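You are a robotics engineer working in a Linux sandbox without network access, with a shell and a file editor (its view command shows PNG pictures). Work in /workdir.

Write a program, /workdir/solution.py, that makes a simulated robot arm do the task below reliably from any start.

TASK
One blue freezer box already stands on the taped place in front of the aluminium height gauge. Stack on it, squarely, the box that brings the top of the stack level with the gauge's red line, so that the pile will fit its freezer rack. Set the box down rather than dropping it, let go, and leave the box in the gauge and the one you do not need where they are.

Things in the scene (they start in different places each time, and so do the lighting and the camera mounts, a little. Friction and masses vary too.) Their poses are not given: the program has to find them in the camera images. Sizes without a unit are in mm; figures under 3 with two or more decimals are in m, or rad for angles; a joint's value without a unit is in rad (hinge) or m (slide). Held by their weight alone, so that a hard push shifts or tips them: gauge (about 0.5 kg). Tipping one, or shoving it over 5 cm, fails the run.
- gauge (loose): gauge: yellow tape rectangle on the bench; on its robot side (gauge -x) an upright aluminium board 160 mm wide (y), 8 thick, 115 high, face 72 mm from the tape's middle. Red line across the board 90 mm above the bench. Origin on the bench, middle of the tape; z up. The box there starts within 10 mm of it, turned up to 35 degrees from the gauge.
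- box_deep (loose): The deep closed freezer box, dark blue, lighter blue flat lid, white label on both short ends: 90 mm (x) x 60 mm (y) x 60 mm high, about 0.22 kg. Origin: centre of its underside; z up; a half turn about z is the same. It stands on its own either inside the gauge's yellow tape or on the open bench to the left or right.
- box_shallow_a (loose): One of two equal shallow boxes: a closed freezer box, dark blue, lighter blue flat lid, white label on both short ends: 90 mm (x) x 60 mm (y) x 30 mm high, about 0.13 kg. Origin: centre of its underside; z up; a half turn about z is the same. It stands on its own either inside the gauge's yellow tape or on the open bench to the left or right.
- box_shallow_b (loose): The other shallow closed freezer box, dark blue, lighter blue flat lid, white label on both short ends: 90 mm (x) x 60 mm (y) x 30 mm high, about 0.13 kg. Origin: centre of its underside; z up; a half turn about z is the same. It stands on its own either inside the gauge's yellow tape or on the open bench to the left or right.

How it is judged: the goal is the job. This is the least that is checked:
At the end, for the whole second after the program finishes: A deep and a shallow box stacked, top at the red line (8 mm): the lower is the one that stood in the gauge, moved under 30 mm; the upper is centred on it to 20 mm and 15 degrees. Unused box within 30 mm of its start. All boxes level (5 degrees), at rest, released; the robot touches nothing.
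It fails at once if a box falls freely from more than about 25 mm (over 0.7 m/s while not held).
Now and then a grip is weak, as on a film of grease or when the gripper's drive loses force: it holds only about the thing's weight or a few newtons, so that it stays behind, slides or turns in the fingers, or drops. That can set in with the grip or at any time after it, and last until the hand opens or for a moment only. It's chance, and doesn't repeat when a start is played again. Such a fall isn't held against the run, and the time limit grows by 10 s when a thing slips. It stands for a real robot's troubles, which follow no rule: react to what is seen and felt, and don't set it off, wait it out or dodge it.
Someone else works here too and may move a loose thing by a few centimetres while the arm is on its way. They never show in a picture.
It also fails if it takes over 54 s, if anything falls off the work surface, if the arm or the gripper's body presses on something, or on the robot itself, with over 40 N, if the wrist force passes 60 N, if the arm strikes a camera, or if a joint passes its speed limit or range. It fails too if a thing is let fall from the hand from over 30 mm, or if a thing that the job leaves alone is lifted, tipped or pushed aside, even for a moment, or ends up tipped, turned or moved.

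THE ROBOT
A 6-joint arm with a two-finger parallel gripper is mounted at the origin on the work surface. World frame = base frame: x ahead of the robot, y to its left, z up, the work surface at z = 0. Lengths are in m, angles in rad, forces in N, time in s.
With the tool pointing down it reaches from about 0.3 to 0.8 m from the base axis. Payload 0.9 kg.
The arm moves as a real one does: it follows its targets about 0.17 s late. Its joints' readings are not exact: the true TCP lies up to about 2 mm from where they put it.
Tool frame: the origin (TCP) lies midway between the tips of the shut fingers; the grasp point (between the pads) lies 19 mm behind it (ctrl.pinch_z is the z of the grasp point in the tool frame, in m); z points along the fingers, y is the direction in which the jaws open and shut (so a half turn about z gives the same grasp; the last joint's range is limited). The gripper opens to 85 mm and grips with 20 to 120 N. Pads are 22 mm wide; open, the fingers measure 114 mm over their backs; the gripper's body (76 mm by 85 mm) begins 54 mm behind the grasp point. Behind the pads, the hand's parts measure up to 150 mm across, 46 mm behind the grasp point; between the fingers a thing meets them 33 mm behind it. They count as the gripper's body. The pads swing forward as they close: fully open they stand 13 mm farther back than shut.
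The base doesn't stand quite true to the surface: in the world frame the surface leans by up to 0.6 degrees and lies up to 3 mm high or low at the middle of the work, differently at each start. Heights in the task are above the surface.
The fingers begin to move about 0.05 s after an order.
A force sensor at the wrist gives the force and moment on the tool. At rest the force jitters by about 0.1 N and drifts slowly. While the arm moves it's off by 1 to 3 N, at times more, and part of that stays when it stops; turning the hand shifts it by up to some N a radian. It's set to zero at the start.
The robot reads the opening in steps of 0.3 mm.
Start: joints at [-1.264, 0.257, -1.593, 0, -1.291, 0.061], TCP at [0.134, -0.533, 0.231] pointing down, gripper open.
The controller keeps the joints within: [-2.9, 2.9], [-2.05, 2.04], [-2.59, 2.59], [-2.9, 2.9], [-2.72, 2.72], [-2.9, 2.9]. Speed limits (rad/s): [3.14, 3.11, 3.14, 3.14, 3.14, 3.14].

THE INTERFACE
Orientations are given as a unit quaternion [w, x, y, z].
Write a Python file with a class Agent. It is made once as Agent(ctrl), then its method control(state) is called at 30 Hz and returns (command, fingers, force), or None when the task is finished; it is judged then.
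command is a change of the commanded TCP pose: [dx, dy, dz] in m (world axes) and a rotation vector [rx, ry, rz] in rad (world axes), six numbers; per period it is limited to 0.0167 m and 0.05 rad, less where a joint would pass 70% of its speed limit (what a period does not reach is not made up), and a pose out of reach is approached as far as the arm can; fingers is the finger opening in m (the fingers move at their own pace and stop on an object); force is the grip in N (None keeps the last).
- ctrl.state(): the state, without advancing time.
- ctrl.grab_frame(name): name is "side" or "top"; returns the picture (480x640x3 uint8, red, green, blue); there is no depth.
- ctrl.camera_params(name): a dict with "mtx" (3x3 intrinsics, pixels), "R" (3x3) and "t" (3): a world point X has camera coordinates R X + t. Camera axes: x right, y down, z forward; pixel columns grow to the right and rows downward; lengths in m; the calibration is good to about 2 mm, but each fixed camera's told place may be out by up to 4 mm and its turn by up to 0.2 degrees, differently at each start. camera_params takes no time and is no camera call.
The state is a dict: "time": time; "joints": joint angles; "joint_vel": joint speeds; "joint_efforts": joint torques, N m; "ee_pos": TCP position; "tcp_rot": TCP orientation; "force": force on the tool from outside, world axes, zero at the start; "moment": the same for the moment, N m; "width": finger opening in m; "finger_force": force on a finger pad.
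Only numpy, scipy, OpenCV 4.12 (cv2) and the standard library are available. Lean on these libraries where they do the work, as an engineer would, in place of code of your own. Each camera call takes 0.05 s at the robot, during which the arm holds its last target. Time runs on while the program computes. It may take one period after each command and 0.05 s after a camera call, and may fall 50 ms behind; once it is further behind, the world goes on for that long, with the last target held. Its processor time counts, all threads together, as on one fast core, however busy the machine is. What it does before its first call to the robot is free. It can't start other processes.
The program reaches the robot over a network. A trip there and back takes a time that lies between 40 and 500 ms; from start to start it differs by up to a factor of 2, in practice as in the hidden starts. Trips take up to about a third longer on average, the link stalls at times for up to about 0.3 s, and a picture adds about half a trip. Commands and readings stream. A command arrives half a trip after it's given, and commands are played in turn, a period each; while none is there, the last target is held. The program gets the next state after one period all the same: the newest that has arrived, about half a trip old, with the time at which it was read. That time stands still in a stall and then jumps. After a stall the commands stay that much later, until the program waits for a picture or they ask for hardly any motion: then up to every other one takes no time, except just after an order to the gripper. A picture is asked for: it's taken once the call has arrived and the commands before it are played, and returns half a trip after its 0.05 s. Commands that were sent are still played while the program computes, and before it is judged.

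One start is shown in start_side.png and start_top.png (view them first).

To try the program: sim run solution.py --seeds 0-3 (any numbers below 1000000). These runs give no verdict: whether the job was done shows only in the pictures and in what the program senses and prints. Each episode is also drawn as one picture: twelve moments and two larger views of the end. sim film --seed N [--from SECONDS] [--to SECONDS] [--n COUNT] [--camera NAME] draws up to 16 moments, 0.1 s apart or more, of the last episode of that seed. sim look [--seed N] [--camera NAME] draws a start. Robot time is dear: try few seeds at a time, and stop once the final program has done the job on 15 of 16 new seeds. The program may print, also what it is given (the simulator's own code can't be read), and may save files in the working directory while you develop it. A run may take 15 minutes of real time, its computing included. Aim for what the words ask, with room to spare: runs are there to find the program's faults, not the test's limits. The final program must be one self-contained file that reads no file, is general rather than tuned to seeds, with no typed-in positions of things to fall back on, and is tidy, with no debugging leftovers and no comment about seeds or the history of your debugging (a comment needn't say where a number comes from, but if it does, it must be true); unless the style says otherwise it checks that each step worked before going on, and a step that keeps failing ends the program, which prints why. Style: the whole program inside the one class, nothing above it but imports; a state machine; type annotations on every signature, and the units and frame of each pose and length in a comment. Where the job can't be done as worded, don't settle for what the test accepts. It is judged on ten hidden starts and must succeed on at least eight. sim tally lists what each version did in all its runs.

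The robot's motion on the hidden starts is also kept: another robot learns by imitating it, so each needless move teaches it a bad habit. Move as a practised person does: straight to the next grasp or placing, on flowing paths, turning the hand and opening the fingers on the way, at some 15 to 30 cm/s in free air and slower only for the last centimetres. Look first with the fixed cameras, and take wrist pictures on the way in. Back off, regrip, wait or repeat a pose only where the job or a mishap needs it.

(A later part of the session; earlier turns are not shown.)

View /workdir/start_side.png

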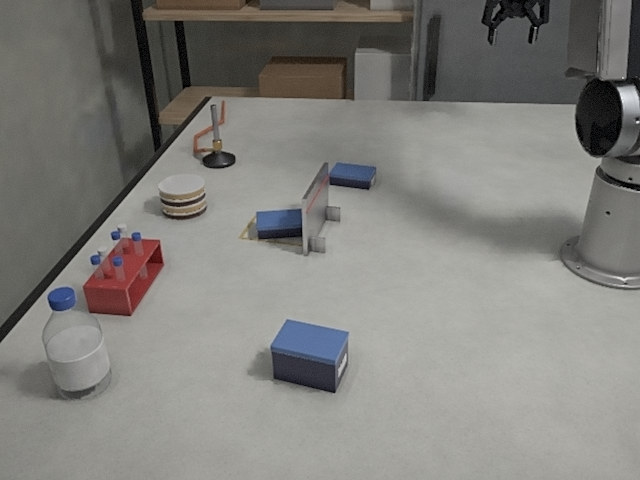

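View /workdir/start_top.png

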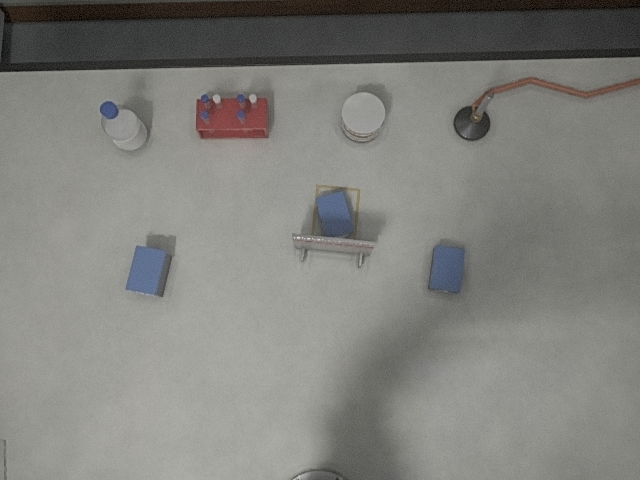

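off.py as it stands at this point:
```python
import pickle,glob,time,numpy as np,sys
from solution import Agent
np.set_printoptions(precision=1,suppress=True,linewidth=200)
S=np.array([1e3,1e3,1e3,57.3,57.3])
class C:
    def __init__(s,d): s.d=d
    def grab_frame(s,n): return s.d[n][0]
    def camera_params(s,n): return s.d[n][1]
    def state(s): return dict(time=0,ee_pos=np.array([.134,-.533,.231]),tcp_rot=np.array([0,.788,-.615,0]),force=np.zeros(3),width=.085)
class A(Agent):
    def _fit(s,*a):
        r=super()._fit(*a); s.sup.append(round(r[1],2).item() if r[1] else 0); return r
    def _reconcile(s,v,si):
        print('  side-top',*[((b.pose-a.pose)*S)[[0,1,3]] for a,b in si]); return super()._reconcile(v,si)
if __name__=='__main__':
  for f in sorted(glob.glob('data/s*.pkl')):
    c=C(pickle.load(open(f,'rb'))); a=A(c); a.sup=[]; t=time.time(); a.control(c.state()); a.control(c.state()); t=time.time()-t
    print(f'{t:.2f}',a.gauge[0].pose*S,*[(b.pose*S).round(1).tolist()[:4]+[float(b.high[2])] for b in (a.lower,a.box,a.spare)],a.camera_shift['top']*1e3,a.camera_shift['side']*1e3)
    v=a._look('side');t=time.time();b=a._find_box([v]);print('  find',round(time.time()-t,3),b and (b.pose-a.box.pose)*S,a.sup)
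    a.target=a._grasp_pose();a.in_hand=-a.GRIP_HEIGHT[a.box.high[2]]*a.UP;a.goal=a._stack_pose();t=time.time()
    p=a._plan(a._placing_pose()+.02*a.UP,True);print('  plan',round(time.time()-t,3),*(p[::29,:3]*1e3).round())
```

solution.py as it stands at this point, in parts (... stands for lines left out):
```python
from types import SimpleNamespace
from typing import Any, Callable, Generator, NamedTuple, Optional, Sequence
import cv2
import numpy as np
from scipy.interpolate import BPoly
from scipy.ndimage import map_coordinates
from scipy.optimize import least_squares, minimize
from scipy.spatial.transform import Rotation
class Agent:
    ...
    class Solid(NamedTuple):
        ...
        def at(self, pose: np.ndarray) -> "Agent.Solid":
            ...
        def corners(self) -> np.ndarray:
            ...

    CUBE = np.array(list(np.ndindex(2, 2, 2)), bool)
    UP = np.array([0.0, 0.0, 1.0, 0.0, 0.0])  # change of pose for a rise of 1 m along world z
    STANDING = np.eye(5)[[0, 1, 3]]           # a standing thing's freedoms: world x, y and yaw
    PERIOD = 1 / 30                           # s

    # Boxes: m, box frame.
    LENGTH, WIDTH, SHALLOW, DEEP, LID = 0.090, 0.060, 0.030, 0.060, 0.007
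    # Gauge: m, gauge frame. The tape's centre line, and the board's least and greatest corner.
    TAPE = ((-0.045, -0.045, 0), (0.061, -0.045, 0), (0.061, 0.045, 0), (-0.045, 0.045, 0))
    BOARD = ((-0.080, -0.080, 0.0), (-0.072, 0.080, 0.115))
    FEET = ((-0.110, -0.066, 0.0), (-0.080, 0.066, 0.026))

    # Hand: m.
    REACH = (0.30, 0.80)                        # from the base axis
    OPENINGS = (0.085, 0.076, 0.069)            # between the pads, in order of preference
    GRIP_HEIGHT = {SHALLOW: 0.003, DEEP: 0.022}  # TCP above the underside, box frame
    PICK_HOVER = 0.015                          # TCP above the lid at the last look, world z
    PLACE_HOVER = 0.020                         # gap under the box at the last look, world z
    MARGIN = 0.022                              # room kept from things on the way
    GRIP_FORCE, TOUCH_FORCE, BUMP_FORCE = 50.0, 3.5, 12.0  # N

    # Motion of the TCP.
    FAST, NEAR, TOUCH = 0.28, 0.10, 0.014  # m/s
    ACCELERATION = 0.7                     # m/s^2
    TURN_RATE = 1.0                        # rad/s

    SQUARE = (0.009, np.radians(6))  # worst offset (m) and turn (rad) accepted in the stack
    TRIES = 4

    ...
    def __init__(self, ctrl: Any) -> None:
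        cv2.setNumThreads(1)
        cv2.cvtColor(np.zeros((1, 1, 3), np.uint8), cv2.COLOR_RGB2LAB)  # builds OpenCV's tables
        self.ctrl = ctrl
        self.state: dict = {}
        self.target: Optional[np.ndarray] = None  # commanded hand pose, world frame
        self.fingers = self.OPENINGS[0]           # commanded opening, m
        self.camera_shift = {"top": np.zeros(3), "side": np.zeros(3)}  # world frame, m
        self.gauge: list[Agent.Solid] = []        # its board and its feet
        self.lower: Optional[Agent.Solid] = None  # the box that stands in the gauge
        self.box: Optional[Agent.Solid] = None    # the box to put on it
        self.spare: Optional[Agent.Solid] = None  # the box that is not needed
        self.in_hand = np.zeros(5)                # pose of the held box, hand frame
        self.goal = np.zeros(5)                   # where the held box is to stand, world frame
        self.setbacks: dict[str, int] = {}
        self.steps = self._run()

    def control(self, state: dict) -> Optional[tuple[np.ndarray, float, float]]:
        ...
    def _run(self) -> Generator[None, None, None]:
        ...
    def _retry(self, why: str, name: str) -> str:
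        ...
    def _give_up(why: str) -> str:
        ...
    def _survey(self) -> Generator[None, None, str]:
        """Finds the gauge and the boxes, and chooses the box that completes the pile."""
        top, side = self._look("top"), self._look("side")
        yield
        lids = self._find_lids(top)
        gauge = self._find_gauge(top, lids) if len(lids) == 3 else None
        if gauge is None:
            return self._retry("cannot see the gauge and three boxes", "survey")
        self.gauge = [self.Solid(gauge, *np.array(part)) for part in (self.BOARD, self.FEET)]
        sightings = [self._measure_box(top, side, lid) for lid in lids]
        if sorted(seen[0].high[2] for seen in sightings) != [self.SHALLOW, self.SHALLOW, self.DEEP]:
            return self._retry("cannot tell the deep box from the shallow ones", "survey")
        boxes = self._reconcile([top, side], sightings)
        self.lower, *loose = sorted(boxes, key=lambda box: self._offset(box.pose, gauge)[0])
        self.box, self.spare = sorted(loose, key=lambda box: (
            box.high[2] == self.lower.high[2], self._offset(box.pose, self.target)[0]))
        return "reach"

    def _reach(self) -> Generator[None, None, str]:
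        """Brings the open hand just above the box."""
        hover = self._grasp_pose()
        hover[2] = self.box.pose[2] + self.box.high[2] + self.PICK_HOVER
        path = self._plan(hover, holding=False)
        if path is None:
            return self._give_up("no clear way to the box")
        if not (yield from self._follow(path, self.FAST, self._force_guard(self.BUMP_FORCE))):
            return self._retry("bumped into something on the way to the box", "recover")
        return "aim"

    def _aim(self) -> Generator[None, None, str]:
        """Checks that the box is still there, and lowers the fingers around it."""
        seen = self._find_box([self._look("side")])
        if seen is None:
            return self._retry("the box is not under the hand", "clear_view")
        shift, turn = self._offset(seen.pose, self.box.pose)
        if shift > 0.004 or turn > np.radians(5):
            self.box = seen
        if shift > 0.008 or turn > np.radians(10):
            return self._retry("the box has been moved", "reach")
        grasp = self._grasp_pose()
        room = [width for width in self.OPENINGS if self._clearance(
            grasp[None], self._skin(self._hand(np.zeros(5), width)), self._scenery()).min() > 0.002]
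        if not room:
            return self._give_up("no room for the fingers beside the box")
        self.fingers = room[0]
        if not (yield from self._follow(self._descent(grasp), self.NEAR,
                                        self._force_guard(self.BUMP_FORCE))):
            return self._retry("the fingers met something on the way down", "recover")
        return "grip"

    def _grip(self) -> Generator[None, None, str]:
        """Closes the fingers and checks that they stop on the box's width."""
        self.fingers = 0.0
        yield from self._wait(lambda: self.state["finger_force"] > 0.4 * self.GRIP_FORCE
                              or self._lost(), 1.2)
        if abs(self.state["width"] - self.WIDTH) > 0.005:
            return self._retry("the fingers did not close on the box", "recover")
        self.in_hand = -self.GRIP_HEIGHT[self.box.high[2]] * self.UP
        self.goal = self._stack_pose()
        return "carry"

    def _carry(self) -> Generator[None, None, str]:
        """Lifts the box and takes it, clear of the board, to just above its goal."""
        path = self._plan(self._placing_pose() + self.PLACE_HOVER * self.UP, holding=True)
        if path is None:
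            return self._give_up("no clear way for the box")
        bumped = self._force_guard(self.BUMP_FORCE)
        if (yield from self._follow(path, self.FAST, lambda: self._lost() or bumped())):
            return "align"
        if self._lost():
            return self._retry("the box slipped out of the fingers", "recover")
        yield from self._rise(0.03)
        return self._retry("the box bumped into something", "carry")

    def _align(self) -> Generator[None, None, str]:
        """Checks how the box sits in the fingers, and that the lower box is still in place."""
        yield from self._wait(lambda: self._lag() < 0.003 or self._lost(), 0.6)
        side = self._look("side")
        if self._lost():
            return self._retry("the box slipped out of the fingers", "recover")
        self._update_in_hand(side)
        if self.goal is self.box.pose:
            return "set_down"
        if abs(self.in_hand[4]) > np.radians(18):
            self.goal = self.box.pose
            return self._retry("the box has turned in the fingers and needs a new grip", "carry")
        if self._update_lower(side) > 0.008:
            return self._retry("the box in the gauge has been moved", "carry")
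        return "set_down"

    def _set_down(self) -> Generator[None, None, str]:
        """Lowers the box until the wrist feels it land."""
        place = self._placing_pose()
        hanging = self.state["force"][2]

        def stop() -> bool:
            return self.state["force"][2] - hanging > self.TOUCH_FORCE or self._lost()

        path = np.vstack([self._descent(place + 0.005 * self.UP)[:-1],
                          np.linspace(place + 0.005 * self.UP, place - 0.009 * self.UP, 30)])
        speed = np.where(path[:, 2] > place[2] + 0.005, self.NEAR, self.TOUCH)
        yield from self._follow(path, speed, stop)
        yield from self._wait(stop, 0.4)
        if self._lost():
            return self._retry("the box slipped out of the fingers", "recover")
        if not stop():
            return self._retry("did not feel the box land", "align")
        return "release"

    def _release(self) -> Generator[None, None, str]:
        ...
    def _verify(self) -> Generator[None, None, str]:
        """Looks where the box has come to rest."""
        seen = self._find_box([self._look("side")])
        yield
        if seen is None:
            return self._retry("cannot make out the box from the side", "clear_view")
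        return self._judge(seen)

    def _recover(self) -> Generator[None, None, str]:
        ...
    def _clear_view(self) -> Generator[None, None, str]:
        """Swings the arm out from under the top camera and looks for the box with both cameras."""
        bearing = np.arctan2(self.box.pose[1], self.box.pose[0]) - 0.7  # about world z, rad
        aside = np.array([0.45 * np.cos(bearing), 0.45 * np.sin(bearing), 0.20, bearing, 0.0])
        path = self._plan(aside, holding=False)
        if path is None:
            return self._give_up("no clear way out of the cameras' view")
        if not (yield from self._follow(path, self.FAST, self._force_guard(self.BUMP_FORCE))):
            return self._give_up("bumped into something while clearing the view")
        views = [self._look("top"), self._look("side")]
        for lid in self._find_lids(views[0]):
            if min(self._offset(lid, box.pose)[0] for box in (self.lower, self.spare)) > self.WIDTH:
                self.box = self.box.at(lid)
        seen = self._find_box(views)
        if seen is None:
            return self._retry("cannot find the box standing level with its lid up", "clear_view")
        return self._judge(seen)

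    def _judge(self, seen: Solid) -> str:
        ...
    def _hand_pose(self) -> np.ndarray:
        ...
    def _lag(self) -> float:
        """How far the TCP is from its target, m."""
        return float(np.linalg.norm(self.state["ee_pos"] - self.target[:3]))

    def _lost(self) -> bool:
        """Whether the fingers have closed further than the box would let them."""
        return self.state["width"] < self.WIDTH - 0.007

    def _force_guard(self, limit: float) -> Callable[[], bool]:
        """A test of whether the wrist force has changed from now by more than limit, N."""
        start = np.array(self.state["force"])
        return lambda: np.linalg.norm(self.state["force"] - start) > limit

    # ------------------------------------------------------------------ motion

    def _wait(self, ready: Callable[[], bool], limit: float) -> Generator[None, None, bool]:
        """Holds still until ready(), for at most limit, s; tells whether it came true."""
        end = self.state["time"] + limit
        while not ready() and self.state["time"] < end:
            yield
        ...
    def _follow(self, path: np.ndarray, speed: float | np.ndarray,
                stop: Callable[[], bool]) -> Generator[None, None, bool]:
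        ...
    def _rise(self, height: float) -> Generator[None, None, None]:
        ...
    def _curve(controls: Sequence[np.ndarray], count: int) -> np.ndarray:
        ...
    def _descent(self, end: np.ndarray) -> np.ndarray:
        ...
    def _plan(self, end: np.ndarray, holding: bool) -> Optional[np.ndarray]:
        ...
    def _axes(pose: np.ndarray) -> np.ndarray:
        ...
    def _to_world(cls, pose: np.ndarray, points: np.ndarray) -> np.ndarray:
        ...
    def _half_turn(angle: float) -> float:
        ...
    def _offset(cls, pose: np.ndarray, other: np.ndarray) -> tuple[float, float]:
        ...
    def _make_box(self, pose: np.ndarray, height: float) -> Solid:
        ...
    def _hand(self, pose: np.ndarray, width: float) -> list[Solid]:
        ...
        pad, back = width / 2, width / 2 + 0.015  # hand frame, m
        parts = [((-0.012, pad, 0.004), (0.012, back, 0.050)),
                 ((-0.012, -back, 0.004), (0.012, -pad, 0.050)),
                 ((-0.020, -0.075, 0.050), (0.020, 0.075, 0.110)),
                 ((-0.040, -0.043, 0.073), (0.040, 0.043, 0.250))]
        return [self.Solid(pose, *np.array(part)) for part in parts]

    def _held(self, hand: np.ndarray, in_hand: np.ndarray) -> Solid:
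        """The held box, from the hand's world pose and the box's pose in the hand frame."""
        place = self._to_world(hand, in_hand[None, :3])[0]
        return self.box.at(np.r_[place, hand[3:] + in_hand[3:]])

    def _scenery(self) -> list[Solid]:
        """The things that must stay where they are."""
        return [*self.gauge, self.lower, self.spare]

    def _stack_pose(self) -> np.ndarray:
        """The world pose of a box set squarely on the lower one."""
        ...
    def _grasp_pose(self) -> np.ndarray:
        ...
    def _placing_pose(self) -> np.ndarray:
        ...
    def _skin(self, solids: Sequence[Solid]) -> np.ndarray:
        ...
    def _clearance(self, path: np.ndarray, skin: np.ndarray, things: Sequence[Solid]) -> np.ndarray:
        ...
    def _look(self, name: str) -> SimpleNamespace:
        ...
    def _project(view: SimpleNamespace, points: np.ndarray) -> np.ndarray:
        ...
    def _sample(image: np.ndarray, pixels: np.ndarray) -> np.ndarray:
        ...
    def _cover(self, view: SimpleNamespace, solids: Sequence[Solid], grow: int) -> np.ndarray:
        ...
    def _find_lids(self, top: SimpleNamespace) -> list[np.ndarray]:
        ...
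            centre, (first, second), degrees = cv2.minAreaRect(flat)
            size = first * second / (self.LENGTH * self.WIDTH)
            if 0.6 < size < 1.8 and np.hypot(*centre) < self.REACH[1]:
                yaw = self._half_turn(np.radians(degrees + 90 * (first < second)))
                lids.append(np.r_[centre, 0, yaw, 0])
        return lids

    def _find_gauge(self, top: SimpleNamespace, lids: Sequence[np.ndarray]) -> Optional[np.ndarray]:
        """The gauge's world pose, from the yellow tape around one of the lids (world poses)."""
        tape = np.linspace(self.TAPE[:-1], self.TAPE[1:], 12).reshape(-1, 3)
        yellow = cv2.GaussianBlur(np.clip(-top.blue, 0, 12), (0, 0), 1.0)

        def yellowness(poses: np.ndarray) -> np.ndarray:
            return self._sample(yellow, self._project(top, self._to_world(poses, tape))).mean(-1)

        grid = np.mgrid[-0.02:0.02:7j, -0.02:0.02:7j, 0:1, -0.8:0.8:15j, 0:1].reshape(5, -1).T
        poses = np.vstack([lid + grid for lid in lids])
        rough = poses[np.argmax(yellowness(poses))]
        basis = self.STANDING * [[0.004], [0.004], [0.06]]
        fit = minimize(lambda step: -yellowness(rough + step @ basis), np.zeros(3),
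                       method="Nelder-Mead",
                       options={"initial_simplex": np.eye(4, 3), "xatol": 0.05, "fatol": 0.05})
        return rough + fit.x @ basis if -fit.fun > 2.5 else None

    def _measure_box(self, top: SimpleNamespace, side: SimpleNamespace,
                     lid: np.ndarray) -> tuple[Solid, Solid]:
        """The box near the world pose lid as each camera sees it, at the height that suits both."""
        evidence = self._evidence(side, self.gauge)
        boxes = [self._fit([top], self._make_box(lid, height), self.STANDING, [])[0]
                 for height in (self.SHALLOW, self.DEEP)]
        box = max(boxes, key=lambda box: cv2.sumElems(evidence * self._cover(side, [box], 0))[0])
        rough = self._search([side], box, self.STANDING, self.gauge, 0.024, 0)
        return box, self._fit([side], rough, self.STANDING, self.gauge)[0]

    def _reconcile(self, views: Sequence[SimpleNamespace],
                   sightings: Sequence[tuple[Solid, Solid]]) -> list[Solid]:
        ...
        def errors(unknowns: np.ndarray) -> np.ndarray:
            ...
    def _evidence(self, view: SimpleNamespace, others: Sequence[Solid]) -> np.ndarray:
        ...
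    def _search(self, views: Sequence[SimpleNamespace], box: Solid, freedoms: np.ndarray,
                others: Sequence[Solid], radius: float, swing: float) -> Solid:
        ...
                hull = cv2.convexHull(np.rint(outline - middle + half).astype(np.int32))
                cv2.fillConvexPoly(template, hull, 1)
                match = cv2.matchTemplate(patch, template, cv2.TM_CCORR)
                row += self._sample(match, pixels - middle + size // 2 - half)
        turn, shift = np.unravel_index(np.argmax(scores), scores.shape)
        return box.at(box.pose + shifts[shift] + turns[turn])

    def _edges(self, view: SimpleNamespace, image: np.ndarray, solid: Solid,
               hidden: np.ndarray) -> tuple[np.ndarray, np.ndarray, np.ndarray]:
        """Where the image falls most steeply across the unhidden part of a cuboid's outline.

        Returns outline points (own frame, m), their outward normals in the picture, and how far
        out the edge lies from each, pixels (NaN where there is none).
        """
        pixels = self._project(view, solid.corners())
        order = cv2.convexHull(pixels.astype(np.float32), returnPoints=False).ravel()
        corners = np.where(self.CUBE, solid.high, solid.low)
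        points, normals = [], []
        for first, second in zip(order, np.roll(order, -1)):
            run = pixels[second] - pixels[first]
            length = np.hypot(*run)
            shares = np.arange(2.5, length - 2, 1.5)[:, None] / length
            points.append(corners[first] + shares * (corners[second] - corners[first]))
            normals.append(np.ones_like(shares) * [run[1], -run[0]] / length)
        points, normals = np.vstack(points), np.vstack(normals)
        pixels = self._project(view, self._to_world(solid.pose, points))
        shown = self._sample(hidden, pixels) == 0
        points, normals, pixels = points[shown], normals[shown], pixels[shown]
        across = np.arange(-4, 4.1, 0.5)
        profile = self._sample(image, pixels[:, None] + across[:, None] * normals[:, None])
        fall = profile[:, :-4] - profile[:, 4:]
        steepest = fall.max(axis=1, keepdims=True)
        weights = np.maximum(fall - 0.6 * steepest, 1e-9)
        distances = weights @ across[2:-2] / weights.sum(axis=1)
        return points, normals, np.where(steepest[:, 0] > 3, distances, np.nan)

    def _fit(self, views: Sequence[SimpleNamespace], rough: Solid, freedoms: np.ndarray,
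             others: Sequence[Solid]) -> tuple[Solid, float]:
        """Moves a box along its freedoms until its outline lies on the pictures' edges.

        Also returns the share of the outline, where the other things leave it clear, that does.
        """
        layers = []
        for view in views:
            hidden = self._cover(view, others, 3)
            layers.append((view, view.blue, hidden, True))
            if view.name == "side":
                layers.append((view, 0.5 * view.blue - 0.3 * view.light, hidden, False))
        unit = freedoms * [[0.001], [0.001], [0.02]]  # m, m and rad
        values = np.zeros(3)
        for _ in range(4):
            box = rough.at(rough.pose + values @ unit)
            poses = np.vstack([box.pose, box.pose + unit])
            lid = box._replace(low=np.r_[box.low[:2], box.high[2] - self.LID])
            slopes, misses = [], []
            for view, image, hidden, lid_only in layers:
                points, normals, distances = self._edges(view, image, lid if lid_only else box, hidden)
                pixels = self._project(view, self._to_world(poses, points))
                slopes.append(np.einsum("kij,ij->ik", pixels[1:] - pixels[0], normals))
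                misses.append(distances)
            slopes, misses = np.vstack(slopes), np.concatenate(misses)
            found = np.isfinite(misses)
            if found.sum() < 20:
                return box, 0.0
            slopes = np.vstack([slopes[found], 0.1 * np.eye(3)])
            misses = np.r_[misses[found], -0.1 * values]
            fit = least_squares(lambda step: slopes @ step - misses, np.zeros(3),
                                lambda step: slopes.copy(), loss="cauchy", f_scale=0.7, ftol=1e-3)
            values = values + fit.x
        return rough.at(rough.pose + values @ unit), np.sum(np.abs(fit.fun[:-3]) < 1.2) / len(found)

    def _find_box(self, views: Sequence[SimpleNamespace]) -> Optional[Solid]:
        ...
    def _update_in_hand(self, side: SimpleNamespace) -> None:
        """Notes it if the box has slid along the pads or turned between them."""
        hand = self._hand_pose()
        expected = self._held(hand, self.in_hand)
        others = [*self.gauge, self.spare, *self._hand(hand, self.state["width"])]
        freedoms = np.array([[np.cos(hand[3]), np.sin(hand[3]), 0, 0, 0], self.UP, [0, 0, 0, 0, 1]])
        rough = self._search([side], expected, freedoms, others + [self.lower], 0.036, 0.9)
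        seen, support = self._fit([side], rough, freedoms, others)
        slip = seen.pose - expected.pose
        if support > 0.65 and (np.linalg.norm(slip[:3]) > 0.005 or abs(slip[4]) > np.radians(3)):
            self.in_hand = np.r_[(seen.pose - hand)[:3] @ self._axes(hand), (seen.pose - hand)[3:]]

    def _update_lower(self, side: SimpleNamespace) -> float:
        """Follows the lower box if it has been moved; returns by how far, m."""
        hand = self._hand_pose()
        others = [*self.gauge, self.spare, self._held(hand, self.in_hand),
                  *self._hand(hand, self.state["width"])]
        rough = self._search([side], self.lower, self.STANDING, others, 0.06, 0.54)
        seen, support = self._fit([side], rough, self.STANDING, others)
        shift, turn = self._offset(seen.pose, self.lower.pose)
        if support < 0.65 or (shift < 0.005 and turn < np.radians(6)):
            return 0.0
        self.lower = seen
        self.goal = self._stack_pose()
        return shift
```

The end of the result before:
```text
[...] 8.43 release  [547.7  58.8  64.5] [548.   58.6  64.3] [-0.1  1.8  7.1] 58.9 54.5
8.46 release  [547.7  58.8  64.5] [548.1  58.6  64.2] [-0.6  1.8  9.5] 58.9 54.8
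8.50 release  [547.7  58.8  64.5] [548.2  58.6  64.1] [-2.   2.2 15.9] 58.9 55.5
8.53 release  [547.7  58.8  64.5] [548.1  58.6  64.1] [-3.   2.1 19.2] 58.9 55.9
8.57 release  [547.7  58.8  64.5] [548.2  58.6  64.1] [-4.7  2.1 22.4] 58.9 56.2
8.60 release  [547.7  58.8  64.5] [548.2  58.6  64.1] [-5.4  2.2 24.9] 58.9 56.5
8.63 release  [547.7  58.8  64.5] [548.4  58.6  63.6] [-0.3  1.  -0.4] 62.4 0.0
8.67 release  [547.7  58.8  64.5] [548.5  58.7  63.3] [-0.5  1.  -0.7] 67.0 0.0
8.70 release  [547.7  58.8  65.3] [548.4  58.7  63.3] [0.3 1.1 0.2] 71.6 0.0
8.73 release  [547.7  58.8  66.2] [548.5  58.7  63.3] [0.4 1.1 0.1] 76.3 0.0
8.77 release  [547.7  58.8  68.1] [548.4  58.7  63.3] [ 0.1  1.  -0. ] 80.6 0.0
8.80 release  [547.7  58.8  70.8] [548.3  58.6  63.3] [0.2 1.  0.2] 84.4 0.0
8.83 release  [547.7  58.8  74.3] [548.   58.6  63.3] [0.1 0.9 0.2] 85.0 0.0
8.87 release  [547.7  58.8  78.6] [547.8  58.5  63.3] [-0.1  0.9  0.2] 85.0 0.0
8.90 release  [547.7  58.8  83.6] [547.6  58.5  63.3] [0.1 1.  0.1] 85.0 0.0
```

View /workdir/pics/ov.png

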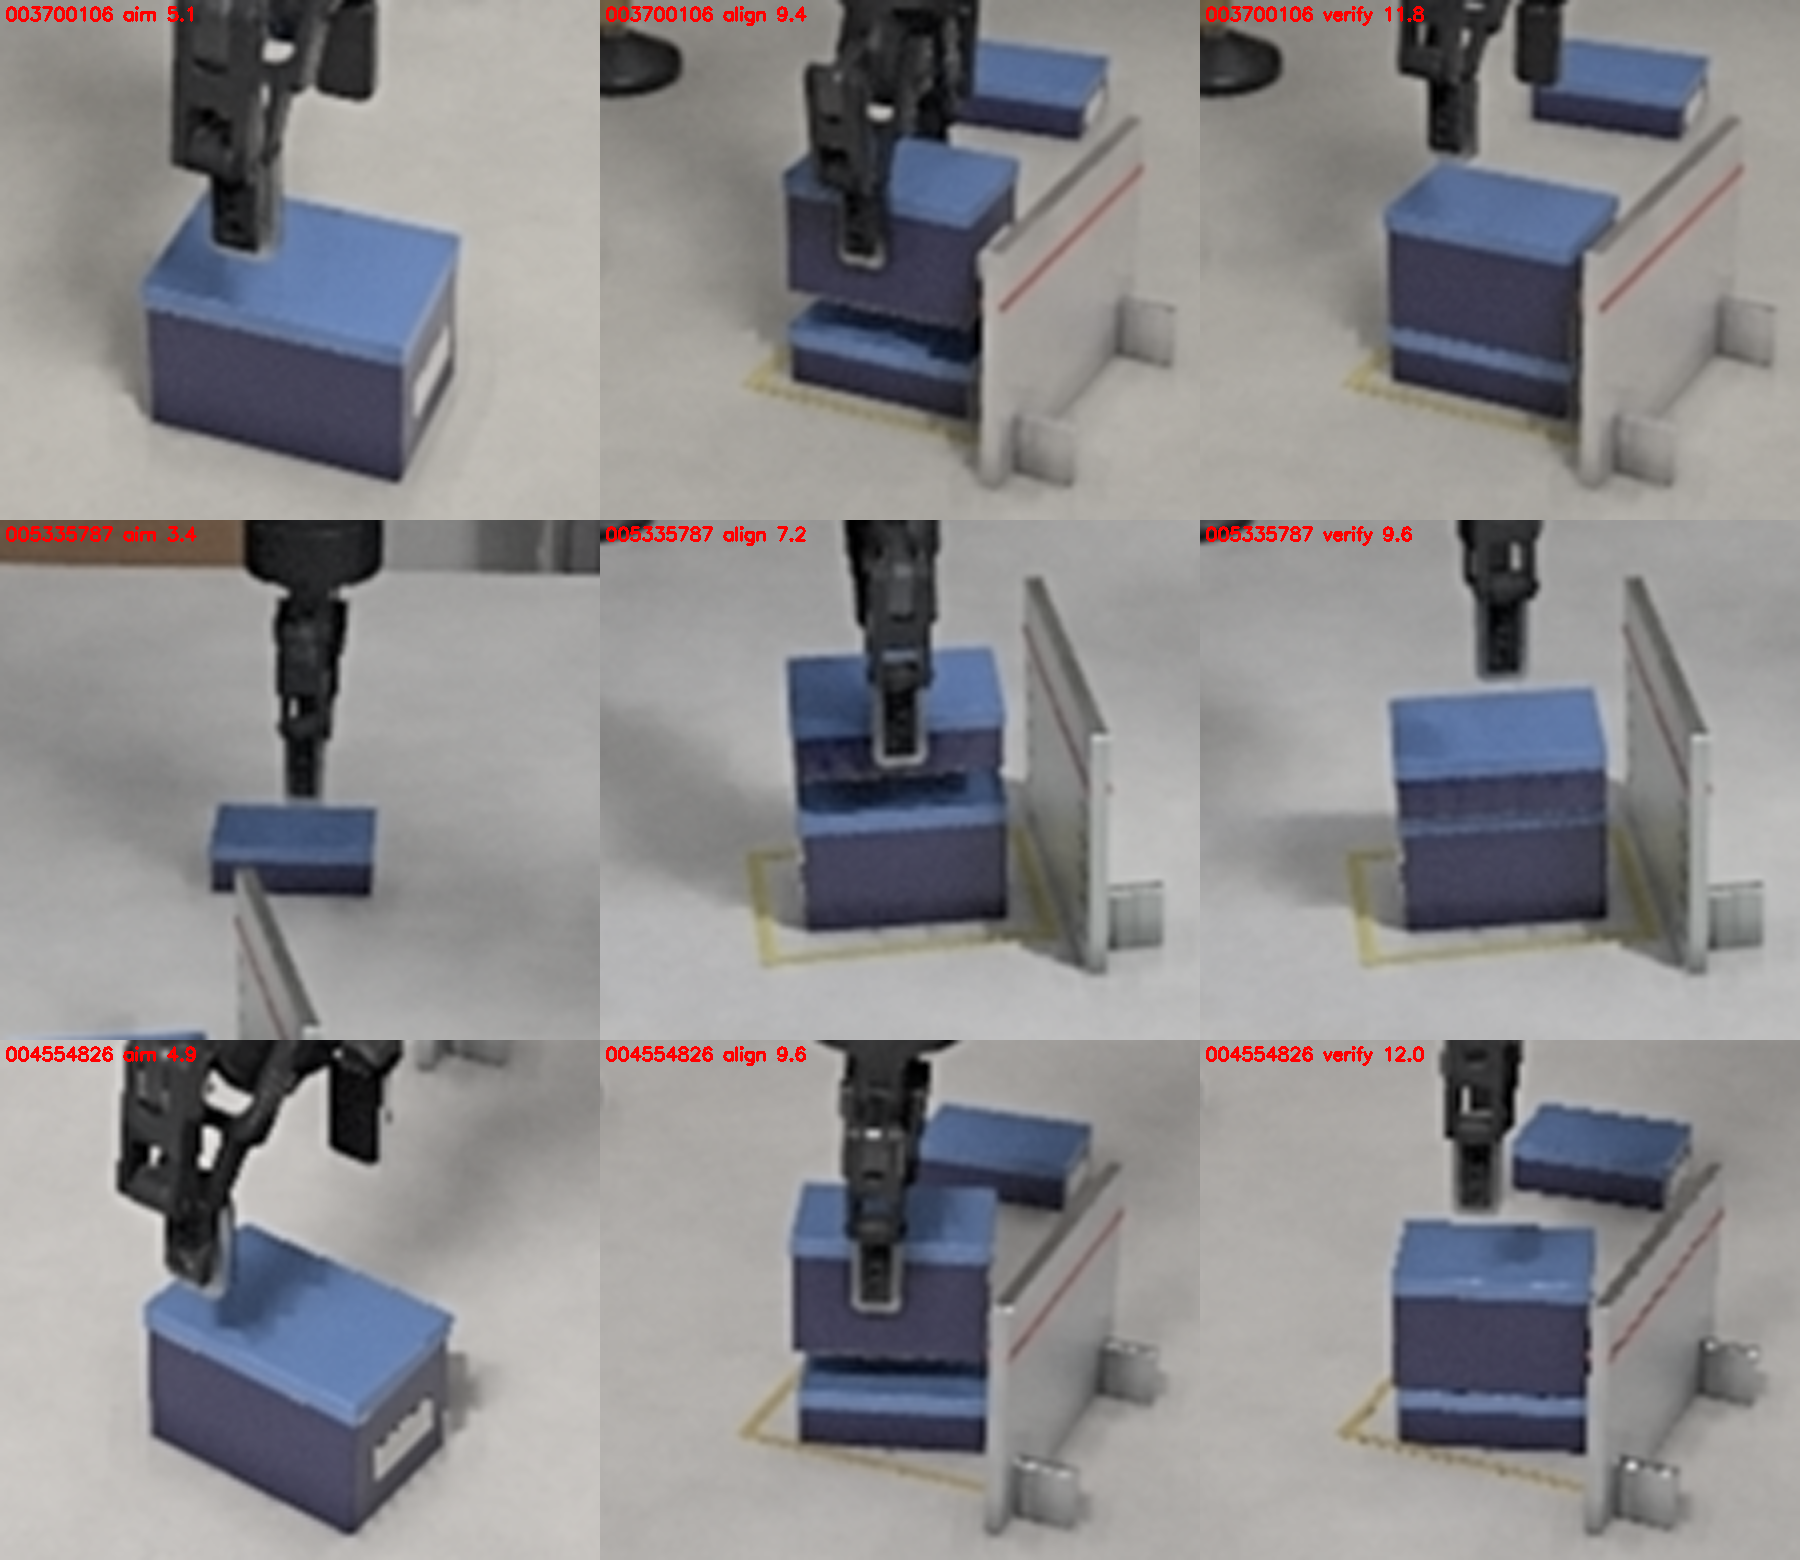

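```bash
cd /workdir; cat > res.py <<'E'
from off import *
import collections
R=collections.defaultdict(list)
for f in sorted(glob.glob('data/s*.pkl')):
    c=C(pickle.load(open(f,'rb'))); a=Agent(c); a.control(c.state()); a.control(c.state())
    v=a._look('side'); hid=a._cover(v,a.gauge,3)
    for k,b in enumerate(sorted((a.lower,a.box,a.spare),key=lambda b:b.pose[1])):
        b=a._fit([v],b,a.STANDING,a.gauge)[0]
        lid=b._replace(low=np.r_[b.low[:2],b.high[2]-a.LID])
        for n,im,s in (('lid',v.blue,lid),('body',.5*v.blue-.3*v.light,b)):
            p,nr,d=a._edges(v,im,s,hid)
            for nn,dd in zip(nr,d): R[k,n,'up' if nn[1]<-.75 else 'down' if nn[1]>.75 else 'left' if nn[0]<0 else 'right'].append(dd)
for k in sorted(R): print(k,len(R[k]),np.nanpercentile(R[k],[10,50,90]).round(2).tolist(),np.isnan(R[k]).mean().round(2))
E
python3 res.py
```

```text
(0, 'body', 'down') 305 [-1.07, -0.67, 0.89] 0.0
(0, 'body', 'left') 190 [-0.57, -0.2, 0.13] 0.0
(0, 'body', 'right') 165 [-1.14, -0.35, 0.11] 0.0
(0, 'body', 'up') 374 [-0.34, -0.09, 0.12] 0.0
(0, 'lid', 'down') 342 [-0.52, 0.1, 1.02] 0.01
(0, 'lid', 'left') 75 [-0.38, -0.12, 0.04] 0.0
(0, 'lid', 'right') 76 [-0.5, -0.18, 0.1] 0.0
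(0, 'lid', 'up') 374 [-0.39, -0.13, 0.08] 0.0
(1, 'body', 'down') 453 [-1.11, -0.63, -0.27] 0.0
(1, 'body', 'left') 275 [-0.78, -0.19, 0.32] 0.0
(1, 'body', 'right') 119 [-1.46, -0.33, 0.08] 0.0
(1, 'body', 'up') 446 [-0.5, -0.23, 0.12] 0.0
(1, 'lid', 'down') 467 [-0.68, -0.01, 0.64] 0.01
(1, 'lid', 'left') 115 [-0.41, -0.17, 0.26] 0.0
(1, 'lid', 'right') 52 [-0.48, -0.17, 0.26] 0.0
(1, 'lid', 'up') 446 [-0.59, -0.27, 0.02] 0.0
(2, 'body', 'down') 634 [-1.23, -0.86, -0.44] 0.0
(2, 'body', 'left') 487 [-1.3, -0.31, 0.23] 0.0
(2, 'body', 'right') 501 [-2.12, -0.51, 0.1] 0.0
(2, 'body', 'up') 634 [-0.56, -0.31, -0.03] 0.01
(2, 'lid', 'down') 645 [-0.6, -0.09, 0.51] 0.03
(2, 'lid', 'left') 255 [-0.51, -0.15, 0.15] 0.0
(2, 'lid', 'right') 274 [-0.46, -0.02, 0.48] 0.0
(2, 'lid', 'up') 634 [-0.58, -0.37, -0.09] 0.0
```

```bash
cd /workdir; cat > edlib.py <<'E'
s=open('solution.py').read()
def rep(a,b,n=1):
    global s
    assert s.count(a)==n,(a,s.count(a)); s=s.replace(a,b)
def cut(a,b,new):
    global s
    i=s.index(a); j=s.index(b,i) if b else len(s); s=s[:i]+new+s[j:]
def save(): open('solution.py','w').write(s)
E
cat > ed2.py <<'E'
from edlib import *
rep("""    LENGTH, WIDTH, SHALLOW, DEEP, LID = 0.090, 0.060, 0.030, 0.060, 0.007
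""","""    LENGTH, WIDTH, SHALLOW, DEEP = 0.090, 0.060, 0.030, 0.060
    LID, OVERHANG = 0.007, 0.0012  # the lid's thickness, and how far it stands out from the walls
""")
rep("50.0, 3.5, 12.0","40.0, 3.0, 12.0")
rep("0.28, 0.10, 0.014","0.28, 0.10, 0.008")
rep("""        self.setbacks:""","""        self.free_force = np.zeros(3)             # wrist force on the empty hand, world axes, N
        self.setbacks:""")
rep("self._force_guard(self.BUMP_FORCE))):\n            return self._retry(\"bumped","self._bumped)):\n            return self._retry(\"bumped")
rep("self.NEAR,\n                                        self._force_guard(self.BUMP_FORCE))","self.NEAR, self._bumped)")
rep("self.FAST, self._force_guard(self.BUMP_FORCE))","self.FAST, self._bumped)")
cut("    def _force_guard","    # ------------------------------------------------------------------ motion",'''    def _bumped(self) -> bool:
        """Whether the wrist feels more than a box's weight and the motion explain."""
        return np.linalg.norm(self.state["force"] - self.free_force) > self.BUMP_FORCE

''')
rep("""        self.fingers = room[0]
""","""        self.fingers = room[0]
        self.free_force = np.array(self.state["force"])
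""")
cut("    def _grip(","    def _carry(",'''    def _grip(self) -> Generator[None, None, str]:
        """Closes the fingers, checks that they stop on the box, and sees how it sits in them."""
        self.fingers = 0.0
        for _ in range(round(self.CLOSING_TIME / self.PERIOD)):
            yield
        side = self._look("side")
        yield from self._wait(lambda: self.state["width"] < self.WIDTH + 0.002, 0.6)
        if abs(self.state["width"] - self.WIDTH) > 0.005:
            return self._retry("the fingers did not close on the box", "recover")
        self.in_hand = (self.box.pose[2] - self.state["ee_pos"][2]) * self.UP
        self._update_scenery(side, self.box)
        self._register_grip(side)
        self.goal = self._stack_pose()
        return "carry"

''')
rep("""    GRIP_FORCE,""","""    CLOSING_TIME = 0.30                         # s
    GRIP_FORCE,""")
rep("""        bumped = self._force_guard(self.BUMP_FORCE)
        if (yield from self._follow(path, self.FAST, lambda: self._lost() or bumped())):
""","""        airborne = self.state["ee_pos"][2] + 0.003  # TCP, world z, m

        def stop() -> bool:
            return self._lost() or (self.state["ee_pos"][2] > airborne and self._bumped())

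        if (yield from self._follow(path, self.FAST, stop)):
""")
rep("""        if self._update_lower(side) > 0.008:
""","""        self._update_scenery(side, self._held(self._hand_pose()))
        shift, _ = self._offset(self.goal, self.lower.pose)
        self.goal = self._stack_pose()
        if shift > 0.012:
""")
cut("        def stop() -> bool:\n            return self.state[\"force\"][2] - hanging","        yield from self._follow(path, speed",'''        close = place + 0.004 * self.UP  # the world hand pose from which it creeps

        def stop() -> bool:
            early = self.state["ee_pos"][2] > close[2] + 0.003
            push = self.state["force"][2] - hanging
            return push > self.TOUCH_FORCE * (2 if early else 1) or self._lost()

        path = np.vstack([self._descent(close)[:-1], np.linspace(close, place - 0.009 * self.UP, 40)])
        speed = np.where(path[:, 2] > close[2], self.NEAR, self.TOUCH)
''')
rep('"did not feel the box land", "align"','"went all the way down without feeling the box land", "release"')
rep("""        seen = self._find_box([self._look("side")])
        yield
        if seen is None:
            return self._retry("cannot make out the box from the side", "clear_view")
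""","""        side = self._look("side")
        seen = self._find_box([side])
        yield
        if seen is None:
            return self._retry("cannot make out the box from the side", "clear_view")
        self._update_scenery(side, seen)
""")
cut("    def _held(","    def _scenery",'''    def _held(self, hand: np.ndarray) -> Solid:
        """The box as it is held with the hand at a world pose."""
        place = self._to_world(hand, self.in_hand[None, :3])[0]
        return self.box.at(np.r_[place, hand[3:] + self.in_hand[3:]])

''')
rep("expected = self._held(hand, self.in_hand)","expected = self._held(hand)")
cut("    def _find_gauge(","    def _measure_box",'''    def _tape_strength(self, view: SimpleNamespace, poses: np.ndarray) -> np.ndarray:
        """The mean yellowness along the tape, were the gauge at each of these world poses."""
        tape = np.linspace(self.TAPE[:-1], self.TAPE[1:], 10).reshape(-1, 3)
        blue = self._sample(view.blue, self._project(view, self._to_world(poses, tape)))
        return np.clip(-blue, 0, 14).mean(axis=-1)

    def _find_gauge(self, view: SimpleNamespace, guesses: Sequence[np.ndarray], radius: float,
                    swing: float) -> Optional[np.ndarray]:
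        """The gauge's world pose, within radius, m, and swing, rad, of one of the guessed ones."""
        grid = np.mgrid[-radius:radius:0.006, -radius:radius:0.006, -swing:swing:0.1]
        poses = np.vstack([guess + grid.reshape(3, -1).T @ self.STANDING for guess in guesses])
        rough = poses[np.argmax(self._tape_strength(view, poses))]
        basis = self.STANDING * [[0.003], [0.003], [0.05]]  # m, m and rad
        fit = minimize(lambda step: -self._tape_strength(view, rough + step @ basis), np.zeros(3),
                       method="Nelder-Mead",
                       options={"initial_simplex": np.eye(4, 3), "xatol": 0.1, "fatol": 0.1})
        return rough + fit.x @ basis if -fit.fun > 3 else None

''')
rep("self._find_gauge(top, lids)","self._find_gauge(top, lids, 0.02, 0.8)")
cut("    def _edges(","        points, normals = [], []",'''    def _edges(self, view: SimpleNamespace, image: np.ndarray, pose: np.ndarray, corners: np.ndarray,
               hidden: np.ndarray) -> tuple[np.ndarray, np.ndarray, np.ndarray]:
        """Where the image falls most steeply across the unhidden outline of a convex body.

        The body has a world pose, and corners in its own frame, m. Returns outline points (own
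        frame, m), their outward normals in the picture, and how far out the edge lies from each,
        pixels (NaN where there is none).
        """
        pixels = self._project(view, self._to_world(pose, corners))
        order = cv2.convexHull(pixels.astype(np.float32), returnPoints=False).ravel()
''')
rep("self._to_world(solid.pose, points)","self._to_world(pose, points)")
rep("""        layers = []
""","""        inset = [self.OVERHANG, self.OVERHANG, 0] * ~self.CUBE[:, 2:]
        whole = np.where(self.CUBE, rough.high - inset, rough.low + inset)  # box frame, m
        lid = np.where(self.CUBE, rough.high, np.r_[rough.low[:2], rough.high[2] - self.LID])
        layers = []
""")
rep("hidden, True))","hidden, lid))"); rep("hidden, False))","hidden, whole))")
rep("""            lid = box._replace(low=np.r_[box.low[:2], box.high[2] - self.LID])
""","")
rep("hidden, lid_only in","hidden, corners in"); rep("lid if lid_only else box, hidden","box.pose, corners, hidden")
rep("if support > 0.65 and (np.linalg.norm(slip[:3]) > 0.005","if support > 0.55 and (np.linalg.norm(slip[:3]) > 0.003")
cut("    def _update_lower(",None,'''    def _register_grip(self, side: SimpleNamespace) -> None:
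        """Ties what the cameras see to the arm, using the box that the jaws have just centred.

        An offset seen across the jaws is the cameras' error; one along the pads is the grip's.
        """
        hand = self._hand_pose()
        others = [*self.gauge, self.spare, *self._hand(hand, self.state["width"])]
        rough = self.box.at(np.r_[self.box.pose[:3], hand[3], 0])
        rough = self._search([side], rough, self.STANDING, others + [self.lower], 0.036, 0)
        seen, support = self._fit([side], rough, self.STANDING, others)
        along, across, _ = (seen.pose - hand)[:3] @ self._axes(hand)  # hand frame, m
        if support < 0.6 or abs(across) > 0.014:
            return
        self.in_hand[0] = along
        error = np.r_[across * self._axes(hand)[:2, 1], 0, 0, 0]  # world frame, m
        self.box, *self.gauge, self.lower, self.spare = [
            thing.at(thing.pose - error) for thing in [seen, *self._scenery()]]
        self.camera_shift = {name: shift - error[:3] for name, shift in self.camera_shift.items()}

    def _update_scenery(self, side: SimpleNamespace, box: Solid) -> None:
        """Follows the gauge and the other two boxes, if they have been moved."""
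        gauge = self._find_gauge(side, [self.gauge[0].pose], 0.048, 0.25)
        if gauge is not None:
            before, now = self._tape_strength(side, np.array([self.gauge[0].pose, gauge]))
            if now > 2 * before and self._offset(gauge, self.gauge[0].pose)[0] > 0.012:
                self.gauge = [part.at(gauge) for part in self.gauge]
        others = [*self.gauge, box, *self._hand(self._hand_pose(), self.state["width"])]
        self.lower = self._track(side, self.lower, others + [self.spare])
        self.spare = self._track(side, self.spare, others + [self.lower])

    def _track(self, side: SimpleNamespace, box: Solid, others: Sequence[Solid]) -> Solid:
        """A standing box as it was, or where it is now if the picture clearly shows it moved."""
        def unmoved(seen: "Agent.Solid") -> bool:
            shift, turn = self._offset(seen.pose, box.pose)
            return shift < 0.005 and turn < np.radians(6)

        seen, support = self._fit([side], box, self.STANDING, others)
        if support > 0.55 and unmoved(seen):
            return box
        rough = self._search([side], box, self.STANDING, others, 0.06, 0.54)
        seen, support = self._fit([side], rough, self.STANDING, others)
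        return seen if support > 0.6 and not unmoved(seen) else box
''')
save()
E
python3 ed2.py; cat > off2.py <<'E'
from off import *
for f in sorted(glob.glob('data/s*.pkl')):
    c=C(pickle.load(open(f,'rb'))); a=Agent(c); a.control(c.state()); t=time.time();a.control(c.state());t0=time.time()-t
    v=a._look('side'); g0=a.gauge[0].pose; g=a._find_gauge(v,[g0],.048,.25)
    t=time.time(); a._update_scenery(v,a.box); t=time.time()-t
    print(g0*S,a._tape_strength(a._look('top'),g0).round(1),None if g is None else ((g-g0)*S,a._tape_strength(v,np.array([g0,g]))),round(t,3),round(t0,3))
    h=a._grasp_pose();h[2]=a.box.high[2]+.015;print('    ',*(a._plan(h,False)[::21,:3]*1e3).round())
E
OMP_NUM_THREADS=1 python3 off2.py
```

```text
[570.4 -26.9   0.  -16.5   0. ] 8.8 (array([-4.6, -1.8,  0. ,  0.3,  0. ]), array([4.3, 5. ], dtype=float32)) 0.016 0.064
     [ 135. -532.  231.] [ 203. -411.  225.] [ 287. -289.  208.] [ 370. -158.  185.] [441. -19. 158.] [493. 120. 130.] [520. 245. 102.] [523. 335.  77.]
[551.4  61.7   0.   15.5   0. ] 7.9 (array([-3.1, -3.4,  0. ,  1.3,  0. ]), array([7.5, 8.6], dtype=float32)) 0.015 0.059
     [ 135. -532.  231.] [ 186. -497.  223.] [ 240. -460.  202.] [ 296. -420.  173.] [ 355. -380.  140.] [ 411. -341.  106.] [ 459. -307.   74.] [ 493. -284.   47.]
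[532.8 -23.7   0.  -13.9   0. ] 8.3 (array([ 1.6, -0.7,  0. ,  1.9,  0. ]), array([5.6, 5.7], dtype=float32)) 0.014 0.058
     [ 135. -532.  231.] [ 199. -414.  226.] [ 279. -296.  212.] [ 358. -169.  192.] [425. -34. 168.] [472. 103. 140.] [496. 226. 110.] [497. 316.  78.]
[509.7 -33.8   0.    3.5   0. ] 10.3 (array([-0.8, -0.2,  0. , -1.6,  0. ]), array([7.9, 8. ], dtype=float32)) 0.014 0.06
     [ 135. -533.  231.] [ 188. -500.  225.] [ 243. -466.  208.] [ 302. -430.  185.] [ 362. -394.  158.] [ 420. -358.  130.] [ 470. -327.  102.] [ 505. -306.   77.]
[593.5  -0.2   0.  -14.5   0. ] 6.6 (array([1.2, 0.7, 0. , 1.6, 0. ]), array([4.2, 4.3], dtype=float32)) 0.015 0.056
     [ 135. -532.  231.] [ 188. -498.  223.] [ 243. -462.  202.] [ 302. -424.  173.] [ 362. -384.  140.] [ 420. -347.  106.] [ 470. -314.   74.] [ 505. -291.   47.]
[580.4  37.1   0.   -7.9   0. ] 8.7 (array([ 1.9, -2.6,  0. ,  3.3,  0. ]), array([6.4, 7.5], dtype=float32)) 0.014 0.057
     [ 135. -532.  231.] [ 201. -413.  226.] [ 288. -294.  212.] [ 373. -167.  192.] [439. -29. 168.] [478. 111. 140.] [486. 241. 110.] [468. 337.  78.]
[563.   46.9   0.   -9.    0. ] 9.8 (array([ 2.7, -4. ,  0. ,  1.5,  0. ]), array([5.9, 6.9], dtype=float32)) 0.016 0.056
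     [ 135. -533.  231.] [ 185. -502.  225.] [ 238. -469.  208.] [ 294. -435.  185.] [ 351. -400.  158.] [ 406. -367.  130.] [ 454. -337.  102.] [ 487. -317.   77.]
[555.  -20.1   0.   -3.7   0. ] 7.4 (array([ 0.5, -2. ,  0. ,  2.6,  0. ]), array([6.5, 6.6], dtype=float32)) 0.019 0.061
     [ 135. -532.  231.] [ 197. -418.  226.] [ 267. -300.  212.] [ 338. -175.  192.] [406. -44. 168.] [465.  84. 140.] [509. 198. 110.] [534. 278.  78.]
[535.2  57.2   0.    9.5   0. ] 7.7 (array([-2.8, -1.4,  0. ,  0.8,  0. ]), array([5.6, 6.5], dtype=float32)) 0.015 0.061
     [ 135. -532.  231.] [ 195. -417.  227.] [ 271. -302.  218.] [ 346. -178.  203.] [409. -45. 183.] [453.  89. 157.] [474. 211. 123.] [473. 301.  80.]
[593.  -24.    0.    9.7   0. ] 5.6 (array([-1.3,  2.6,  0. ,  1.8,  0. ]), array([5.8, 6.4], dtype=float32)) 0.014 0.059
     [ 135. -532.  231.] [ 182. -497.  223.] [ 231. -460.  202.] [ 283. -421.  173.] [ 337. -380.  140.] [ 388. -341.  106.] [ 433. -308.   74.] [ 463. -285.   47.]
[508.5  -0.3   0.  -15.8   0. ] 7.3 (array([5.3, 0. , 0. , 1.9, 0. ]), array([3.1, 4.4], dtype=float32)) 0.014 0.055
     [ 135. -533.  231.] [ 192. -503.  225.] [ 251. -472.  208.] [ 313. -439.  185.] [ 378. -405.  158.] [ 440. -373.  130.] [ 493. -345.  102.] [ 530. -326.   77.]
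[597.  -36.8   0.  -11.7   0. ] 7.8 (array([0.1, 1.5, 0. , 1.6, 0. ]), array([4.5, 4.7], dtype=float32)) 0.017 0.054
     [ 135. -532.  231.] [ 201. -411.  225.] [ 283. -289.  208.] [ 364. -158.  185.] [433. -19. 158.] [482. 120. 130.] [507. 245. 102.] [509. 335.  77.]
[527.9  55.3   0.  -12.    0. ] 10.2 (array([ 1.3, -0.4,  0. ,  3.3,  0. ]), array([4.5, 4.6], dtype=float32)) 0.015 0.057
     [ 135. -533.  231.] [ 183. -503.  223.] [ 233. -472.  202.] [ 287. -439.  173.] [ 342. -405.  140.] [ 394. -373.  106.] [ 440. -345.   74.] [ 471. -325.   47.]
[590.5  44.    0.   -8.1   0. ] 6.0 (array([-1.8, -2.7,  0. ,  2.1,  0. ]), array([5.8, 6.3], dtype=float32)) 0.013 0.056
     [ 135. -533.  231.] [ 182. -501.  223.] [ 233. -469.  202.] [ 285. -434.  173.] [ 340. -399.  140.] [ 392. -365.  106.] [ 437. -335.   74.] [ 468. -315.   47.]
[582.5 -13.    0.   12.5   0. ] 8.7 (array([ 0.7, -2.4,  0. , -0.4,  0. ]), array([7.1, 7.4], dtype=float32)) 0.013 0.055
     [ 135. -532.  231.] [ 197. -414.  226.] [ 270. -292.  212.] [ 344. -164.  192.] [410. -28. 168.] [463. 107. 140.] [497. 227. 110.] [510. 313.  78.]
[569.4  40.    0.  -15.    0. ] 8.3 (array([-1.5,  0.1,  0. ,  1.4,  0. ]), array([5.1, 5.3], dtype=float32)) 0.015 0.061
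     [ 135. -532.  231.] [ 201. -411.  226.] [ 283. -287.  212.] [ 364. -156.  192.] [433. -17. 168.] [482. 123. 140.] [508. 248. 110.] [509. 339.  78.]
```

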